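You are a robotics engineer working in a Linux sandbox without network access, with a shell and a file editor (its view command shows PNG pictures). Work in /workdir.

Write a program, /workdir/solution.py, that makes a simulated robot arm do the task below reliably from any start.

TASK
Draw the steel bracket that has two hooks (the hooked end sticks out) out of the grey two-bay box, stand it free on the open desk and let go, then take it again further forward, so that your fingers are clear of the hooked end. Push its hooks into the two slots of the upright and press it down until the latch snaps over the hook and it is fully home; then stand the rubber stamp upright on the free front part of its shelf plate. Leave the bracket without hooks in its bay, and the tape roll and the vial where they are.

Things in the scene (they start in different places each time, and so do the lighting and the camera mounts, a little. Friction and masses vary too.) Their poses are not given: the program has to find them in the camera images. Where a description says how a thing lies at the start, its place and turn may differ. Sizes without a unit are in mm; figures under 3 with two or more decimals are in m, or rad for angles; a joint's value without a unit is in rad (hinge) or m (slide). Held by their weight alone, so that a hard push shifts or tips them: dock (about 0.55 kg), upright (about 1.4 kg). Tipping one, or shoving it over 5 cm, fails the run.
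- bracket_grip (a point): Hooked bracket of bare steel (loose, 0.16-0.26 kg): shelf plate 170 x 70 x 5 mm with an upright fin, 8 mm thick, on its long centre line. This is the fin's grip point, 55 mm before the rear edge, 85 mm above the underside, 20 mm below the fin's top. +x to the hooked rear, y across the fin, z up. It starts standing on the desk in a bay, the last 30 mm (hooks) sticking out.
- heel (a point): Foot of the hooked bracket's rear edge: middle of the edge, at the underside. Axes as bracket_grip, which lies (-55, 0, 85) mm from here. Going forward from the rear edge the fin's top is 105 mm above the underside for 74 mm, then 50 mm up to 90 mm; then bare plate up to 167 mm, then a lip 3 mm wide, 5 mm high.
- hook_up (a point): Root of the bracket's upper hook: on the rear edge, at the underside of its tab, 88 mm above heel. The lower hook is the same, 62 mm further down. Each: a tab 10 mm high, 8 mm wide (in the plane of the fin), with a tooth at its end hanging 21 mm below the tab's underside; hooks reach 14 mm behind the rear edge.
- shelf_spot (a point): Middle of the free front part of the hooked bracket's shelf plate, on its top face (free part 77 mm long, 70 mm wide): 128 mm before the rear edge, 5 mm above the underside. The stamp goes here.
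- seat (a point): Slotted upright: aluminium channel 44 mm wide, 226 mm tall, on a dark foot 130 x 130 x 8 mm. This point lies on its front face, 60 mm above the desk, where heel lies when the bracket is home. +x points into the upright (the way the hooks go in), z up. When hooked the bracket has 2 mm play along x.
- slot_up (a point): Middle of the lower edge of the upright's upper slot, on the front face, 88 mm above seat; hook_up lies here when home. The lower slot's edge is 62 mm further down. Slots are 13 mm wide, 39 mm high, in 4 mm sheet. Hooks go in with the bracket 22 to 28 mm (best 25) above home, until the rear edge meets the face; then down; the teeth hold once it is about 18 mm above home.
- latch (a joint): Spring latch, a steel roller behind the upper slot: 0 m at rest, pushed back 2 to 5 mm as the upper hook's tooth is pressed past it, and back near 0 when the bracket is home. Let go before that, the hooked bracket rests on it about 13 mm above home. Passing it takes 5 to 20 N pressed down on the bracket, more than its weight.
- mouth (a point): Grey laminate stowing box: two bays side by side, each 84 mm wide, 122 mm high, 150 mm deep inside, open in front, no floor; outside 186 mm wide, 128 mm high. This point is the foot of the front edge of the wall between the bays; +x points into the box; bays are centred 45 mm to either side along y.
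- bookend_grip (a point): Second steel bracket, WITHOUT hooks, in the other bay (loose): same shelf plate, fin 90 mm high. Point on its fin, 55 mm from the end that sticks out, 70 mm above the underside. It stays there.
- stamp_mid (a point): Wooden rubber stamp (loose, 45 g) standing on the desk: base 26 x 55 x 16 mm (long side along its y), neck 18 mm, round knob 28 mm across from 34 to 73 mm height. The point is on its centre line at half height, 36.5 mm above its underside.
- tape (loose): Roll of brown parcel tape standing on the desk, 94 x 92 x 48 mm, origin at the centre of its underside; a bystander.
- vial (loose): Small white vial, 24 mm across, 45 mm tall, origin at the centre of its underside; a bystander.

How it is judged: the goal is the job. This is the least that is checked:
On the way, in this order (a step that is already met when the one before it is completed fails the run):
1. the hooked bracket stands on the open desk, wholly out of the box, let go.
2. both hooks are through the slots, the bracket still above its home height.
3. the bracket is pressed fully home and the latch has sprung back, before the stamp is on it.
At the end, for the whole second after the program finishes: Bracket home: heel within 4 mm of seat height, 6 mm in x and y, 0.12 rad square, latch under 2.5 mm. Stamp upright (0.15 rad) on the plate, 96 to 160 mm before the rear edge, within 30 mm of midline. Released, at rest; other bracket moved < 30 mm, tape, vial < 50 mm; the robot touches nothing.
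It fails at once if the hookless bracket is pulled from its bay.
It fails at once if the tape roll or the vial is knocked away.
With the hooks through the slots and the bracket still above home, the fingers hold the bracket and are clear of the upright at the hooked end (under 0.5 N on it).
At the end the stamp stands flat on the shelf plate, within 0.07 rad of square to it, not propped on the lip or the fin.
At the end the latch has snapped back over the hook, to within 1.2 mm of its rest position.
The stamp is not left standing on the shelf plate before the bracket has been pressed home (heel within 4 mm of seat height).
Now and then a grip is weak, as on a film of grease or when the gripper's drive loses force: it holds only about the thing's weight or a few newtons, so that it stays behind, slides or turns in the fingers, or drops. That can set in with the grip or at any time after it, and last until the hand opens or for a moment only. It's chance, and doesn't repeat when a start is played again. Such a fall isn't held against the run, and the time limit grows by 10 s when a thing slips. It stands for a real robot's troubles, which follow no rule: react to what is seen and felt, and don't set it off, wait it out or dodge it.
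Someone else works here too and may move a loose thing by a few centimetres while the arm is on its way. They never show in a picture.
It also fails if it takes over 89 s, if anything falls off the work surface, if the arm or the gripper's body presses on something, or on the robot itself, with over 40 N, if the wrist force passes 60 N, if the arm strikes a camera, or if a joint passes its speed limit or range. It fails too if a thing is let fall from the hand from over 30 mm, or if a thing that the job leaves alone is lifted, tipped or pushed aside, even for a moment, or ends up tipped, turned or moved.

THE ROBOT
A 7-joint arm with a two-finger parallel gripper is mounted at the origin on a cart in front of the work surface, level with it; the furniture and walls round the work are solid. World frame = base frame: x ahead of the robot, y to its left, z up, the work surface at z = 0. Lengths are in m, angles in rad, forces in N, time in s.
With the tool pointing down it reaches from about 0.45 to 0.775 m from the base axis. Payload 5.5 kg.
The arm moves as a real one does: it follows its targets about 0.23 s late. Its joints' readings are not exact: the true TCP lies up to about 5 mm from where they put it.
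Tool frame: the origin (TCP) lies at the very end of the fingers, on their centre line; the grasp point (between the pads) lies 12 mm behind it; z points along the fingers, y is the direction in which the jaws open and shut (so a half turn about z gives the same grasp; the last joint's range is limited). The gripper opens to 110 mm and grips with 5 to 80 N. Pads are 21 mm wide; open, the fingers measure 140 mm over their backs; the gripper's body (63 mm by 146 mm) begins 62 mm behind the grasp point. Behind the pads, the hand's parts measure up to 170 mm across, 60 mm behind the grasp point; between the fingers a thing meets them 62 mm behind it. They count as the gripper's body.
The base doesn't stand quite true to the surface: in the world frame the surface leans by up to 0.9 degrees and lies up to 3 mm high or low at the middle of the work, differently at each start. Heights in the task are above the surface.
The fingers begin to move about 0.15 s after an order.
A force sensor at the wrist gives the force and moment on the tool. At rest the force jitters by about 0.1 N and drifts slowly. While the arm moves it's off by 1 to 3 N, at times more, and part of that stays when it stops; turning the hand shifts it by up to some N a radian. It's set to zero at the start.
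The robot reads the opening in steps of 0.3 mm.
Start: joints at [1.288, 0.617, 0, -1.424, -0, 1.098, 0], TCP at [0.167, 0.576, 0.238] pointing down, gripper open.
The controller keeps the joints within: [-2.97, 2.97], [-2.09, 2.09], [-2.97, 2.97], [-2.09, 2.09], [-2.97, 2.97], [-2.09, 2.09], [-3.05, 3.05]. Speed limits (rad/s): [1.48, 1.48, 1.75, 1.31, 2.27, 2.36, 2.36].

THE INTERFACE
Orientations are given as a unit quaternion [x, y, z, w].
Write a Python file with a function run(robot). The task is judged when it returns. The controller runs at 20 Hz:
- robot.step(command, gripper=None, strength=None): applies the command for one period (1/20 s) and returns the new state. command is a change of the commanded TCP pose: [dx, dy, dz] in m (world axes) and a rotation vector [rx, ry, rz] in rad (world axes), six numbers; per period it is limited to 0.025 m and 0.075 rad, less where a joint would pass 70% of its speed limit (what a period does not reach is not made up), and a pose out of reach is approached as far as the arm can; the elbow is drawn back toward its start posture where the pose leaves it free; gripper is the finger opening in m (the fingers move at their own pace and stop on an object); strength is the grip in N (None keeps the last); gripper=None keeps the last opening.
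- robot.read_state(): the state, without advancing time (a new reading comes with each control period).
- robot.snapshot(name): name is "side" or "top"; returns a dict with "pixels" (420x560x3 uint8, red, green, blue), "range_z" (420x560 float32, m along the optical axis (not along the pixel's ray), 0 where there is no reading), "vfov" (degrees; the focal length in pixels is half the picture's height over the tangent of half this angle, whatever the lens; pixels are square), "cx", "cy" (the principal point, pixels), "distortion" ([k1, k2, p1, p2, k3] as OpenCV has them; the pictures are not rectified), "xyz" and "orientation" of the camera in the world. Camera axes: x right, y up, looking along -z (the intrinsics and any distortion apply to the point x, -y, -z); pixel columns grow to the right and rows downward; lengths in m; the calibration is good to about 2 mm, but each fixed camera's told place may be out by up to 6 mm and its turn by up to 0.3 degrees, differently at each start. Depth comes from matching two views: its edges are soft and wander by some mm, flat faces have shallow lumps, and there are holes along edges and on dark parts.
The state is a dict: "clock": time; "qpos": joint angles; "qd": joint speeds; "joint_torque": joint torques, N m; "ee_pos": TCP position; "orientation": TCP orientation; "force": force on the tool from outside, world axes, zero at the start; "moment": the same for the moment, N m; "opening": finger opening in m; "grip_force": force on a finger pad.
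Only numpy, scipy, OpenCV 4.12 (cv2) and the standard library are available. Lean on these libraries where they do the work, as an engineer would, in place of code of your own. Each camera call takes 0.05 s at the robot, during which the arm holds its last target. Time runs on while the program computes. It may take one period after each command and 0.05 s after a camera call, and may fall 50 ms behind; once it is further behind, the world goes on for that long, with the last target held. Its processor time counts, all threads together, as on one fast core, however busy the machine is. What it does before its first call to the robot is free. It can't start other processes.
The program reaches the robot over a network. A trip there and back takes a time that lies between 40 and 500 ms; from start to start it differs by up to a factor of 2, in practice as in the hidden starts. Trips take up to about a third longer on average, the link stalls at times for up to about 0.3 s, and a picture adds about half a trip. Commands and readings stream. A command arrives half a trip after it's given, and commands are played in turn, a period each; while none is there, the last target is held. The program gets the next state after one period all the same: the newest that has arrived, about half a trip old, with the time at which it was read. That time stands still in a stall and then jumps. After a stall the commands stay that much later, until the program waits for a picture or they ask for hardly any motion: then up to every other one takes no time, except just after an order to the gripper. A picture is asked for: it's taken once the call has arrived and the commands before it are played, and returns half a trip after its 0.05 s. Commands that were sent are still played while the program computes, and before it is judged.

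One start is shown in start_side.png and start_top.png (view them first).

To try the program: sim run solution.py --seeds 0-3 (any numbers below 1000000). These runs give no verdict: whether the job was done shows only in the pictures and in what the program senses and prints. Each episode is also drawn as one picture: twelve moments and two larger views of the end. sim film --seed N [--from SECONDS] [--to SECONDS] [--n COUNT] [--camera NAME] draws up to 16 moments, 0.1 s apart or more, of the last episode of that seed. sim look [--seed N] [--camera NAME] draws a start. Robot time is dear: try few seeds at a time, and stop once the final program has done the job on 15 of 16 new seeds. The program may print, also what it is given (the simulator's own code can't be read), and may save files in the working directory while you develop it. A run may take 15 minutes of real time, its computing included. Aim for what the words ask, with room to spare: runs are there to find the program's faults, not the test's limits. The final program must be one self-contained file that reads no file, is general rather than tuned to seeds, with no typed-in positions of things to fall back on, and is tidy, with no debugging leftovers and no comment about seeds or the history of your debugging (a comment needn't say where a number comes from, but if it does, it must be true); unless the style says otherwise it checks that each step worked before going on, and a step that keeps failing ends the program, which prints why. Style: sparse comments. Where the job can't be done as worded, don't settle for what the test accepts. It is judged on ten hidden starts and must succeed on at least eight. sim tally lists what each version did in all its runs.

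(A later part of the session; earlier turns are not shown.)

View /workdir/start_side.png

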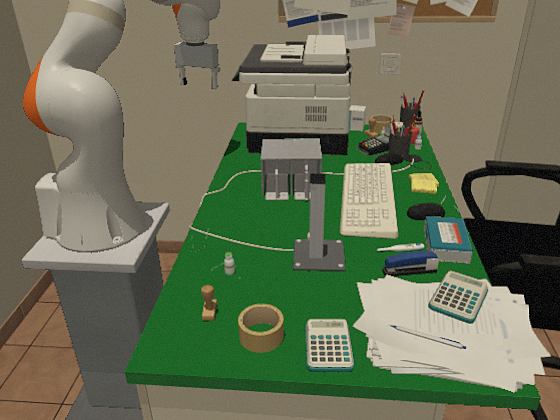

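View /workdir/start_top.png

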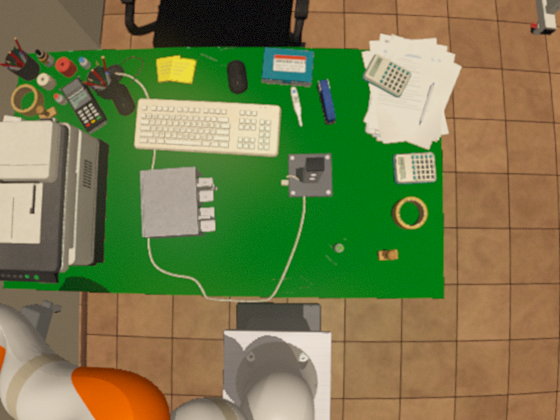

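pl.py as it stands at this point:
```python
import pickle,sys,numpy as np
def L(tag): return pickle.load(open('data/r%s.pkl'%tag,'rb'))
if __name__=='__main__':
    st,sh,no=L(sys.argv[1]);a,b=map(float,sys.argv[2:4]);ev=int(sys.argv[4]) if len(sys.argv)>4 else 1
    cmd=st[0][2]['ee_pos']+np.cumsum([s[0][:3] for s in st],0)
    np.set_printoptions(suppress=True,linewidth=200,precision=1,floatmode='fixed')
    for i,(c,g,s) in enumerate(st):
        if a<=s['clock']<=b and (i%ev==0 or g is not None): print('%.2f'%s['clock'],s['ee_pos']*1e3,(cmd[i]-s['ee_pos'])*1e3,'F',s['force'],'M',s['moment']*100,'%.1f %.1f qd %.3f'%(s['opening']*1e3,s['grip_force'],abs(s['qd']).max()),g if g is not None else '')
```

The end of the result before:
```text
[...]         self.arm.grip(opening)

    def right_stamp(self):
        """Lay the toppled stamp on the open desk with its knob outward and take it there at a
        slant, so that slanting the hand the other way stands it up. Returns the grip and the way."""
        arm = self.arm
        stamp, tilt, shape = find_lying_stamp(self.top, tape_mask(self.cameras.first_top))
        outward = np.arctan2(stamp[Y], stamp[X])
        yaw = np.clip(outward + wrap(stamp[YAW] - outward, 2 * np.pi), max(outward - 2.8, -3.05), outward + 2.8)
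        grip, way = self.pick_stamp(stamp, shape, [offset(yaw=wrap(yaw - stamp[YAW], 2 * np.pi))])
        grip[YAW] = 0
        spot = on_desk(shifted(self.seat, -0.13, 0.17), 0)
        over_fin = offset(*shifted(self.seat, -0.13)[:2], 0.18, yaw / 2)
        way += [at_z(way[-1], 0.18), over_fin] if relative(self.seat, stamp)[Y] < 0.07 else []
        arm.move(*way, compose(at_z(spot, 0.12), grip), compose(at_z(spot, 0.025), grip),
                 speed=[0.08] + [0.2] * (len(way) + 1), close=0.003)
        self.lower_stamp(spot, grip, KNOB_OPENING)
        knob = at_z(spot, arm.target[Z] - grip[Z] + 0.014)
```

```bash
cd /workdir && sed -n 1100,1150p src.py; cat log.py inj.py
```

```text
        knob = at_z(spot, arm.target[Z] - grip[Z] + 0.014)
        slanted = shifted(knob, pitch=SLANT)
        tip = offset(z=-0.006)
        arm.move(arm.target + offset(z=0.006), compose(slanted, tip), speed=0.15)
        arm.grasp(KNOB, 0.006, 25, lift=0.006)
        return compose(offset(z=KNOB_HEIGHT, pitch=SLANT - tilt), tip), [at_z(arm.target, 0.03), at_z(spot, 0.17)]

    def place_stamp(self):
        arm = self.arm
        stamp = find_stamp_on(self.top, self.shelf)
        if stamp is not None and self.stands_well(stamp):
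            self.stamp_placed = True
            return
        stamp = find_stamp(self.top) if stamp is None else stamp
        if stamp is None:
            (grip, way), turn, side = self.right_stamp(), -np.pi / 2, 0.08
        else:
            (grip, way), turn = self.pick_standing_stamp(stamp), 0
            side = np.clip(relative(self.shelf, stamp)[Y], -0.08, 0.08)

        def over_shelf(y):
            return compose(shifted(self.shelf, 0, y, 0.028, turn), grip)

        arm.move(*way, over_shelf(side), over_shelf(0), speed=[0.08] + [0.2] * (len(way) + 1), close=1.2 * MM)
        if self.follow_upright(self.cameras.view("side")):
            arm.move(over_shelf(0), speed=0.1, close=1.2 * MM)
        self.lower_stamp(shifted(self.shelf, yaw=turn), grip)
        arm.move(at_z(arm.target, 0.22), speed=0.15, close=0.01)
        stamp = required(find_stamp_on(self.cameras.view("side"), self.shelf), "the stamp on the shelf")
        print("placed", relative(self.shelf, stamp))  # DEV
        if not self.stands_well(stamp):
            raise Failure("the stamp is off its spot")
        self.stamp_placed = True

    def stands_well(self, stamp):
        x, y = relative(self.shelf, stamp)[:2]
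        return abs(x) < 0.016 and abs(y) < 0.024


def run(robot):
    try:
        Job(robot).do()
        print("done: the bracket is home and the stamp stands on it")
    except Failure as why:
        print(f"stopped: {why}")
import pickle as _pk, os as _os, time as _time, traceback as _tb
class _Rec:
    def __init__(s, r): s.r=r; s.steps=[]; s.shots=[]; s.notes=[]; s.last=None
    def read_state(s): s.last=s.r.read_state(); return s.last
    def step(s, c, gripper=None, strength=None):
        s.last=s.r.step(c, gripper=gripper, strength=strength); s.steps.append((np.array(c),gripper,s.last)); return s.last
    def snapshot(s, n):
        x=s.r.snapshot(n); s.shots.append((n,len(s.steps),x)); return x
_print=print
_rec=None
def print(*a):
    t=_rec.last['clock'] if _rec and _rec.last else 0
    a=[np.round(x*1000,1).tolist() if isinstance(x,np.ndarray) else x for x in a]
    _rec.notes.append((len(_rec.steps),a)); _print('%5.1f'%t,*a)
_run=run
def run(robot):
    global _rec
    _rec=_Rec(robot)
    try: _run(_rec)
    except Exception: _print(_tb.format_exc())
    finally:
        tag='%d'%(_rec.shots[0][2]['xyz'][0]*1e5)
        _print('log',tag)
        _pk.dump((_rec.steps,_rec.shots,_rec.notes),open('/workdir/data/r%s.pkl'%tag,'wb'))
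_step0=_Rec.step
def _step(s,c,gripper=None,strength=None):
    st=s.last
    if not hasattr(s,'inj'): s.inj=None
    if s.inj is None and st and COND(st): s.inj=0; _print('INJECT',st['clock'])
    if s.inj is not None and s.inj<20:
        s.inj+=1
        if s.inj==1: gripper=st['opening']+0.012
        if s.inj==HOLD: gripper=0.0
    return _step0(s,c,gripper,strength)
_Rec.step=_step
```

```bash
cd /workdir && cat rp.py; ls -t data/r*.pkl | head -40; python3 - <<'E'
import pickle,glob,os
for f in sorted(glob.glob('data/r*.pkl'),key=os.path.getmtime):
    s,sh,n=pickle.load(open(f,'rb'))
    out=[]
    for i,(k,a) in enumerate(n):
        if a and a[0]=='follow' and (a[1] is None or abs(a[1][0])+abs(a[1][1])>2 or abs(a[1][3])>15):
            out.append((k,a[1:],[x[1][1:] for x in n[max(0,i-2):i] if x[1][0]=='   fit']))
    if out: print(f); [print('   ',o) for o in out]
E
```

```text
import sys,pickle,builtins
from src import *
import src
from dv import up
from pl import L
def draw(v,items,crop,k=6,w=45):
    im=up(v.rgb.astype(np.uint8)[...,::-1],k,cv2.INTER_CUBIC)
    for sh,po in items:
        for q in v.outline(sh,po)[1]: cv2.circle(im,tuple(int(a) for a in (q+.5)*k),1,(0,0,255),-1)
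    c=v.project(crop[None,:3])[0].astype(int)
    return im[(c[1]-w)*k:(c[1]+w)*k,(c[0]-w)*k:(c[0]+w)*k]
class RR:
    def __init__(s,sh): s.sh=list(sh)
    def snapshot(s,n): return s.sh.pop(0)[2]
    def read_state(s): return s.state
def replay(tag):
    st,sh,no=L(tag); r=RR(sh); c=Cameras(r); r.state=st[0][2]; arm=Arm(r,*c.world_to_desk())
    out=[]
    for n,i,x in r.sh:
        arm.state=st[i-1][2]; out.append((n,View([x],*c.frames[n]),arm.pose,arm.state))
    return c,out,no
def grid(ims,n,f='pics/a.png'):
    ims=ims+[ims[0]*0]*(-len(ims)%n)
    cv2.imwrite(f,np.vstack([np.hstack(ims[i:i+n]) for i in range(0,len(ims),n)]))
data/r34072.pkl
data/r35691.pkl
data/r36491.pkl
data/r36386.pkl
data/r35411.pkl
data/r40029.pkl
data/r35683.pkl
data/r35451.pkl
data/r38602.pkl
data/r36455.pkl
data/r40511.pkl
data/r40217.pkl
data/r39150.pkl
data/r38012.pkl
data/r36767.pkl
data/r37000.pkl
data/r38813.pkl
data/r36491.pkl
    (1595, [[1.0, -3.2, 0.0, 160.4, 0.0, 0.0], np.float64(0.65)], [[1, 1, np.float64(0.6)]])
data/r34072.pkl
    (678, [[1.4, -1.0, 0.0, 7.4, 0.0, 0.0], np.float64(0.86)], [[1, 1, np.float64(0.8)]])
```

```bash
cd /workdir && cat > t20.py <<'E'
from rp import *
c,out,no=replay('36491')
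for k,a in no:
    if a[0] in('follow','foot'): print(k,a)
sides=[v for n,v,p,s in out if n=='side']
foot=fit_outline(c.first_side,FOOT,c.foot,FLAT)
print(foot)
ims=[]
for v in [c.first_side]+sides:
    f,s=fit_outline(v,FOOT,foot[0],FLAT); f2,s2=fit_outline(v,FOOT,foot[0],offset(.02,.02,yaw=.004))
    print(np.round(relative(foot[0],f)*1000,1),round(s,2),np.round(relative(foot[0],f2)*1000,1),round(s2,2))
    ims.append(draw(v,[(FOOT,f)],f,k=3,w=60))
grid(ims,5)
E
python3 t20.py
```

View /workdir/pics/a.png

```text
   fit 1 3 1.0
   steel 32
   steel 354
   fit 1 1 0.72
327 ['foot', [20.1, -2.6, 0.0, 5.0, 0.0, 0.0]]
424 ['follow', [-0.0, 0.0, 0.0, 1.1, 0.0, 0.0], np.float64(0.71)]
473 ['follow', [0.0, 0.1, 0.0, 0.9, 0.0, 0.0], np.float64(0.71)]
683 ['follow', [1.8, 0.2, 0.0, -4.5, 0.0, 0.0], np.float64(0.71)]
1027 ['foot', [-0.2, -0.1, 0.0, 8.9, 0.0, 0.0]]
1595 ['follow', [1.0, -3.2, 0.0, 160.4, 0.0, 0.0], np.float64(0.65)]
(array([ 0.64187337, -0.20652161,  0.        , -0.07515931,  0.        ,
        0.        ]), np.float64(0.8264462809917356))
[-0. -0.  0.  0.  0.  0.] 0.83 [-0.  0.  0.  0.  0.  0.] 0.83
[ 0.1 -0.   0.  -0.6  0.   0. ] 0.83 [ 0.1 -0.   0.  -0.5  0.   0. ] 0.83
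[ 0.1 -3.   0.   3.7  0.   0. ] 0.43 [-0.2 -2.9  0.   1.5  0.   0. ] 0.43
[ 0.1 -3.   0.   5.6  0.   0. ] 0.43 [-0.3 -2.9  0.   2.3  0.   0. ] 0.43
[ 0.  -3.   0.   5.5  0.   0. ] 0.43 [-0.4 -2.9  0.   2.5  0.   0. ] 0.43
[ 0.1 -3.   0.   3.9  0.   0. ] 0.43 [-0.3 -2.9  0.   1.8  0.   0. ] 0.43
[ 0.  -3.   0.   6.4  0.   0. ] 0.43 [-0.5 -2.9  0.   3.   0.   0. ] 0.43
[-0.  -3.2  0.  10.1  0.   0. ] 0.35 [-0.7 -3.   0.   3.7  0.   0. ] 0.34
[-0.  -2.8  0.   4.3  0.   0. ] 0.35 [-0.4 -2.8  0.   1.8  0.   0. ] 0.34
[-0.  -2.7  0.   0.4  0.   0. ] 0.35 [-0.1 -2.7  0.   0.2  0.   0. ] 0.35
[-0.  -2.7  0.   1.3  0.   0. ] 0.35 [-0.2 -2.7  0.   0.9  0.   0. ] 0.34
[  2.3  -8.9   0.  157.2   0.    0. ] 0.31 [  2.2  -8.8   0.  156.2   0.    0. ] 0.31
[ 21.4  -5.7   0.  250.1   0.    0. ] 0.59 [ 21.4  -5.7   0.  250.1   0.    0. ] 0.59
```

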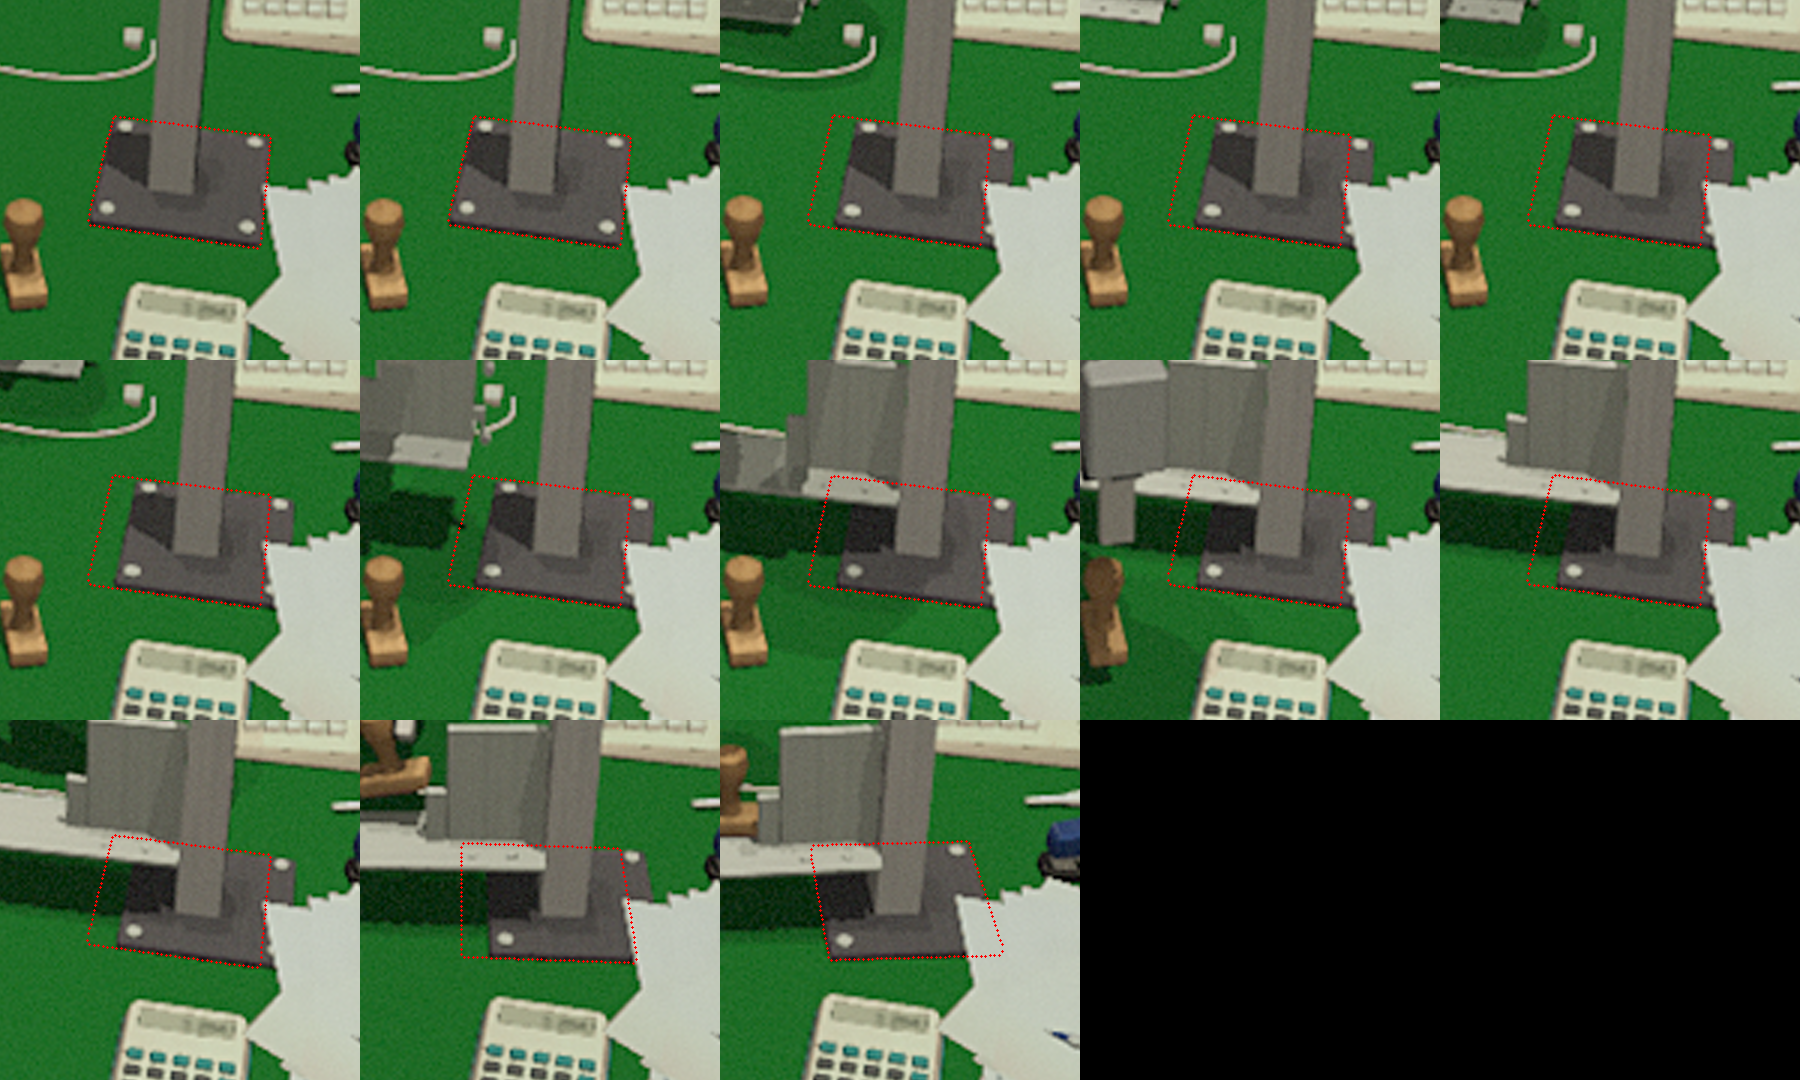

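```bash
cd /workdir && python3 - <<'E'
from pl import L
import numpy as np
st,sh,no=L('36491')
for k,a in no:
    if k>1000 and a[0]!='   fit': print(k,round(st[k-1][2]['clock'],1),a)
E
python3 pl.py 36491 74 95 4; cat knock.py
```

```text
1027 53.8 ['foot', [-0.2, -0.1, 0.0, 8.9, 0.0, 0.0]]
1027 53.8 ['==', 'place stamp']
1027 53.8 ['lying', [[0.84, -3.07, 1.57], [0.8, -3.07, 1.57], [0.8, -3.08, 1.57], [0.66, -3.07, 1.8], [0.63, -3.06, 1.8], [0.57, 2.94, 1.8]]]
1027 53.8 ['stamp', [607.8, 1.2, 0.0, -3070.1, 0.0, 0.0], 'grip', [0.0, 0.0, 0.0, 272.1, 0.0, 0.0], np.float64(0.010300055971540269)]
1139 60.2 ['change', np.float64(0.0)]
1272 67.0 ['escape', [0.0, 15.0, 8.0, 0.0, 0.0, 0.0]]
1406 73.7 ['lowered', True, [0.0, -0.0, 0.6, 0.0, 0.0, 0.0]]
1455 76.1 ['miss', [1.2, -0.1, -0.2, -0.1, -98.7, -0.2]]
1572 82.0 ['miss', [-19.8, -0.8, -19.3, 1.5, 177.7, -0.2]]
1595 83.1 ['follow', [1.0, -3.2, 0.0, 160.4, 0.0, 0.0], np.float64(0.65)]
1647 86.0 ['lowered', True, [0.0, 0.0, 8.1, 0.0, 0.0, 0.0]]
1676 87.5 ['placed', [18.7, 1.9, 0.0, 0.0, 0.0, 0.0]]
1676 87.5 ['place stamp: the stamp is off its spot']
74.01 [535.8 -30.9   2.6] [ -7.6   0.1 -10.4] F [-0.9  0.4  0.2] M [4.1 5.8 3.2] 43.1 0.0 qd 0.051 
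74.21 [535.8 -30.9   2.6] [-7.7  0.1 -9.4] F [-0.9  0.5  0.2] M [4.2 5.5 2.9] 55.7 0.0 qd 0.047 
74.41 [535.7 -30.9   2.8] [-8.2  0.1 -4.3] F [-1.3  0.6 -0.1] M [4.3 6.2 3.3] 56.0 0.0 qd 0.048 
74.61 [535.4 -31.1   5.5] [-9.0  0.3 -5.7] F [-1.9 -0.3  0.2] M [3.6 3.8 3.4] 56.0 0.0 qd 0.744 
74.81 [535.2 -31.2   7.5] [-10.0   0.5  -6.7] F [-1.3  1.0 -0.1] M [  5.2 -19.8   2.9] 56.0 0.0 qd 1.231 
75.01 [534.6 -31.3   8.4] [-10.3   0.5  -6.7] F [-1.0  0.6  1.0] M [  4.0 -44.6   2.5] 56.0 0.0 qd 1.243 
75.21 [533.8 -31.2   9.3] [-9.8  0.4 -7.4] F [-0.6  0.7 -0.4] M [  5.6 -66.5   2.8] 56.0 0.0 qd 1.147 
75.41 [532.9 -31.1  10.3] [-8.9  0.3 -8.3] F [-0.3  0.6 -0.2] M [  3.9 -85.7   2.2] 56.0 0.0 qd 0.541 
75.61 [532.4 -31.0  11.1] [-8.5  0.2 -9.1] F [-1.1  0.8  0.2] M [  6.9 -86.6   2.9] 56.0 0.0 qd 0.116 
75.81 [532.3 -31.0  11.3] [-8.4  0.2 -9.4] F [-1.0  0.5  0.6] M [  5.8 -87.7   1.4] 56.0 0.0 qd 0.035 
76.01 [532.3 -31.0  11.4] [-8.4  0.2 -9.4] F [-1.1  0.6  0.6] M [  6.6 -87.3   2.3] 56.0 0.0 qd 0.032 
76.21 [532.3 -31.0  11.4] [-8.4  0.2 -9.3] F [-1.0  0.6  0.7] M [  6.3 -86.8   2.1] 56.0 0.0 qd 0.029 
76.41 [532.3 -31.0  11.5] [-9.0  0.3 -8.6] F [-1.3  0.7  1.0] M [  5.9 -86.2   2.6] 56.0 0.0 qd 0.083 
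76.61 [532.1 -31.0  11.9] [-8.9  0.3 -8.9] F [-0.7  0.3  1.0] M [  4.9 -91.3   2.8] 56.0 0.0 qd 0.439 
76.81 [531.7 -30.9  12.1] [-8.5  0.2 -9.1] F [-1.2  0.7  0.6] M [  6.0 -97.0   3.1] 56.0 0.0 qd 0.164 
77.01 [531.6 -30.9  12.3] [-8.4  0.2 -9.3] F [-1.2  0.6  0.7] M [  6.6 -97.5   2.2] 56.0 0.0 qd 0.033 
77.06 [531.6 -30.9  12.4] [-8.4  0.2 -9.4] F [-1.3  0.5  0.7] M [  6.1 -97.5   1.7] 56.0 0.0 qd 0.021 0.0
77.21 [531.6 -30.9  12.4] [-8.4  0.2 -9.4] F [-1.3  0.6  0.7] M [  6.6 -97.6   2.3] 56.0 0.0 qd 0.018 
77.41 [531.6 -30.9  12.4] [-8.4  0.2 -9.4] F [-1.3  0.9  0.8] M [  9.0 -95.0  -0.7] 26.4 25.1 qd 0.017 
77.61 [531.6 -30.8  12.4] [-8.4  0.2 -9.1] F [-1.3  0.9  0.9] M [  9.1 -95.2  -0.5] 26.1 25.0 qd 0.015 
77.81 [531.6 -30.8  12.5] [-8.4  0.2 -3.9] F [-1.1  0.6  0.5] M [  7.8 -98.8   0.6] 26.1 25.0 qd 0.013 
78.01 [531.5 -30.8  14.9] [-8.4  0.2 -5.9] F [-1.1  0.5  0.2] M [   6.3 -105.8    2.1] 26.1 25.0 qd 0.037 
78.21 [531.6 -30.8  17.6] [-8.4  0.2 -8.5] F [-1.1  0.5 -0.0] M [   6.3 -105.1    1.8] 26.1 25.0 qd 0.012 
78.41 [531.6 -30.8  18.3] [-8.4  0.3 -1.1] F [-1.2  0.5  0.2] M [   5.2 -105.8    1.8] 26.1 25.0 qd 0.010 
78.61 [531.5 -30.8  21.0] [-8.1  0.4 15.2] F [-1.0  0.6 -0.0] M [   4.8 -109.4    1.9] 26.1 25.0 qd 0.061 
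78.81 [531.6 -30.7  32.5] [-7.1  0.6 37.6] F [ 0.1  0.3 -1.6] M [   5.5 -110.4    2.4] 26.1 25.0 qd 0.302 
79.01 [532.8 -30.6  52.8] [-7.0  0.7 54.0] F [-0.6  0.3  0.0] M [  5.1 -97.4   3.2] 26.1 25.0 qd 0.769 
79.21 [534.2 -30.5  76.5] [-7.4  0.3 65.0] F [0.1 0.8 0.1] M [  3.7 -78.1   2.5] 26.1 25.0 qd 0.919 
79.41 [535.5 -30.4 102.9] [-10.5  -8.3  48.0] F [-2.0  1.4  0.3] M [  6.5 -53.3   2.6] 26.1 25.0 qd 1.022 
79.61 [535.2 -33.3 124.3] [-13.5 -17.7  24.2] F [-1.1  0.3  2.4] M [  5.7 -24.7   3.7] 26.1 25.0 qd 0.933 
79.81 [532.6 -42.5 129.6] [-14.0 -20.7  16.6] F [-1.6  0.4  1.6] M [ 2.1 -5.7  3.7] 26.1 25.0 qd 0.809 
80.01 [529.3 -54.4 128.5] [-14.0 -21.1  15.2] F [-2.0  1.4 -1.4] M [ 6.5 10.4  4.2] 26.1 25.0 qd 0.983 
80.21 [525.8 -67.0 126.1] [-13.6 -20.8  15.3] F [-1.3  0.4 -1.0] M [17.3 23.5  2.7] 26.1 25.0 qd 1.230 
80.41 [522.0 -79.4 122.9] [-13.0 -20.7  16.1] F [-1.0  1.4  0.1] M [32.7 30.4  3.3] 26.1 25.0 qd 1.405 
80.61 [518.2 -91.6 119.6] [-12.4 -20.7  17.1] F [-1.4  1.3 -1.1] M [51.3 31.2  1.3] 26.1 25.0 qd 1.392 
80.81 [ 514.7 -104.2  116.9] [-11.8 -27.1  18.0] F [-0.5  1.3 -1.3] M [69.5 24.4  0.1] 26.1 25.0 qd 1.234 
81.01 [ 512.4 -118.3  115.8] [-11.6 -50.5  19.2] F [-0.5  1.7 -1.0] M [93.6 10.3  2.1] 26.1 25.0 qd 0.828 
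81.21 [ 510.8 -144.0  116.3] [-11.6 -55.2  19.0] F [ 0.0  1.7 -1.3] M [99.7  3.0  1.8] 26.1 25.0 qd 0.266 
81.33 [ 509.7 -164.3  116.6] [-10.6 -38.3  18.7] F [-0.1  1.0 -1.3] M [109.1   1.1  -0.2] 26.1 25.0 qd 0.358 
81.61 [ 507.5 -197.4  117.0] [-8.5 -5.3 18.3] F [-1.1  1.6 -0.2] M [113.2   9.5  -1.8] 26.1 25.0 qd 0.124 
81.81 [ 507.3 -202.0  117.0] [-8.2 -0.7 18.3] F [-0.7  2.6 -0.5] M [118.5   6.2   0.5] 26.1 25.0 qd 0.108 
82.01 [ 507.2 -202.8  117.0] [-8.1  0.2 18.4] F [-0.5  2.6 -0.5] M [118.9   7.7  -0.4] 26.1 25.0 qd 0.110 
82.21 [ 507.2 -203.0  117.0] [-8.1  0.3 26.4] F [-0.8  2.5 -0.6] M [119.3   7.9  -0.7] 26.1 25.0 qd 0.107 
82.41 [ 507.2 -203.0  117.8] [-7.9  0.3 40.6] F [-0.8  2.6 -0.7] M [115.7   4.3  -0.5] 26.1 25.0 qd 0.152 
82.61 [ 507.0 -203.3  124.9] [-7.7  0.5 38.0] F [-1.0  1.4 -1.5] M [103.0   1.5   0.0] 26.1 25.0 qd 0.347 
82.81 [ 507.1 -203.2  136.7] [-7.8  0.5 26.2] F [-1.0  0.9 -0.1] M [110.5  -0.8  -0.1] 26.1 25.0 qd 0.289 
83.01 [ 507.4 -203.1  142.9] [-8.1  0.3 20.0] F [-0.5  0.5 -0.9] M [114.9   0.2  -1.2] 26.1 25.0 qd 0.132 
83.50 [ 507.4 -203.2  144.7] [-8.1 -0.6 18.3] F [-0.6  1.4 -1.0] M [117.6   1.1  -0.2] 26.1 25.0 qd 0.047 
83.70 [ 507.5 -203.9  144.7] [ -7.1 -13.7  18.4] F [-0.6  1.7 -1.1] M [118.9  -0.3  -1.3] 26.1 25.0 qd 0.108 
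83.90 [ 508.4 -212.4  144.9] [ -7.0 -17.6  18.3] F [-0.5  1.8 -0.0] M [122.8   8.0  -2.7] 26.1 25.0 qd 0.456 
84.10 [ 509.2 -225.2  145.1] [-7.8 -5.4 18.1] F [-1.7  2.2  0.2] M [129.1  12.7   6.0] 26.1 25.0 qd 0.318 
84.30 [ 509.5 -229.9  145.0] [-8.1 -0.7 18.2] F [-0.5  2.2 -0.1] M [128.8  12.9   7.8] 26.1 25.0 qd 0.076 
84.50 [ 509.6 -230.8  144.9] [-8.2  0.1 15.3] F [-0.3  2.6  0.1] M [128.3  13.0   9.9] 26.1 25.0 qd 0.043 
84.70 [ 509.6 -231.0  143.2] [-8.1  0.3 12.9] F [-0.6  2.5 -0.2] M [127.9  20.6   3.3] 26.1 25.0 qd 0.043 
84.90 [ 509.7 -231.0  139.7] [-8.1  0.3 12.4] F [-0.7  2.4  0.5] M [127.5  20.7   3.5] 26.1 25.0 qd 0.047 
85.10 [ 509.8 -231.0  135.8] [-8.1  0.3 12.3] F [-1.0  2.8 -0.2] M [128.4  20.9   2.9] 26.1 25.0 qd 0.049 
85.30 [ 509.9 -231.1  131.9] [-8.1  0.3 12.3] F [-1.5  2.3  0.2] M [127.9  19.4   2.1] 26.1 25.0 qd 0.048 
85.50 [ 510.0 -231.1  127.9] [-8.1  0.3 13.0] F [-0.9  2.6  0.2] M [127.5  20.5   2.8] 26.1 25.0 qd 0.042 
85.70 [ 510.1 -231.1  124.3] [-8.3  0.4 19.0] F [0.2 2.6 3.6] M [83.8 -3.1 16.1] 26.1 25.0 qd 0.037 
85.90 [ 510.1 -231.1  123.5] [-8.3  0.4 19.7] F [-0.0  1.6  0.5] M [112.9   4.6  13.1] 26.1 25.0 qd 0.025 
86.05 [ 510.0 -231.1  124.5] [-8.2  0.4 18.8] F [-0.5  1.2 -0.9] M [124.3  20.8   1.4] 26.1 25.0 qd 0.018 0.04
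86.10 [ 510.0 -231.1  124.7] [-8.2  0.4 18.6] F [-0.7  1.1 -0.8] M [122.8  20.7  -0.1] 26.1 25.0 qd 0.017 
86.30 [ 510.0 -231.2  125.0] [-8.2  0.4 18.3] F [-0.5  1.1 -0.4] M [112.0  15.5   2.1] 36.3 0.1 qd 0.019 
86.50 [ 510.0 -231.2  125.1] [-8.2  0.4 22.5] F [-0.4  1.2 -0.6] M [111.7  15.7   2.1] 39.8 0.1 qd 0.019 
86.70 [ 509.9 -231.1  127.5] [-8.1  0.6 45.8] F [-0.1  1.2 -2.1] M [116.5  16.5   2.6] 40.1 0.1 qd 0.100 
86.90 [ 510.1 -230.9  144.3] [-8.3  0.7 59.0] F [-0.3  1.7 -1.0] M [113.8  16.7   1.7] 40.1 0.1 qd 0.287 
87.10 [ 510.3 -230.7  171.3] [-8.5  0.6 60.7] F [-0.4  0.2 -1.0] M [111.0  17.0   0.0] 40.1 0.0 qd 0.337 
87.30 [ 510.4 -230.4  199.9] [-8.6  0.5 42.0] F [-0.1  1.3  0.3] M [107.2  16.8   0.5] 40.1 0.0 qd 0.298 
87.66 [ 510.0 -230.4  222.2] [-8.2  0.4 19.8] F [-0.6  0.4 -0.1] M [107.6  17.4  -1.2] 40.1 0.0 qd 0.037 0.045
87.86 [ 509.9 -230.4  223.4] [-8.2  0.4 18.5] F [-0.5  1.1 -0.3] M [108.3  16.3  -0.3] 42.5 0.0 qd 0.025 
88.06 [ 509.9 -230.4  223.7] [-7.6  7.5 17.9] F [-0.6  0.9 -0.2] M [108.7  16.2  -0.1] 44.8 0.0 qd 0.032 
88.26 [ 510.2 -226.3  223.5] [-4.5 46.1 16.2] F [-0.8 -0.1 -0.9] M [102.4  17.7  -1.8] 45.1 0.0 qd 0.122 
88.46 [ 512.7 -198.8  222.0] [-3.0 68.4 15.4] F [-1.2  0.5 -0.6] M [101.6  17.1  -0.5] 45.1 0.0 qd 0.314 
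88.66 [ 516.7 -154.2  219.8] [-3.1 73.6 15.4] F [-1.7  0.6 -1.0] M [97.3 15.8 -0.5] 45.1 0.0 qd 0.348 
88.86 [ 520.7 -105.3  217.5] [-3.2 74.5 15.4] F [0.5 0.8 0.2] M [88.6 15.1 -0.5] 45.1 0.0 qd 0.347 
_ps=Job.place_stamp
def _knock(self):
    if not hasattr(self,'knocked'):
        self.knocked=True
        st=find_stamp(self.top); grip,way=self.pick_standing_stamp(st)
        spot=on_desk(shifted(self.seat,-.12,.2),0)
        yaw,pit,rol,z=[(.4,1.05,0,.045),(1.57,0,.8,.075)][K]
        self.arm.move(*way,at_z(shifted(self.seat,-.13),.2),shifted(spot,z=.14,yaw=yaw),shifted(spot,z=z,yaw=yaw,pitch=pit,roll=rol),speed=.25)
        self.arm.grip(.09); self.arm.move(self.arm.target+offset(z=.06),shifted(spot,z=.15)); raise Failure('knocked')
    _ps(self)
_knock.__name__='place_stamp'
Job.place_stamp=_knock
```

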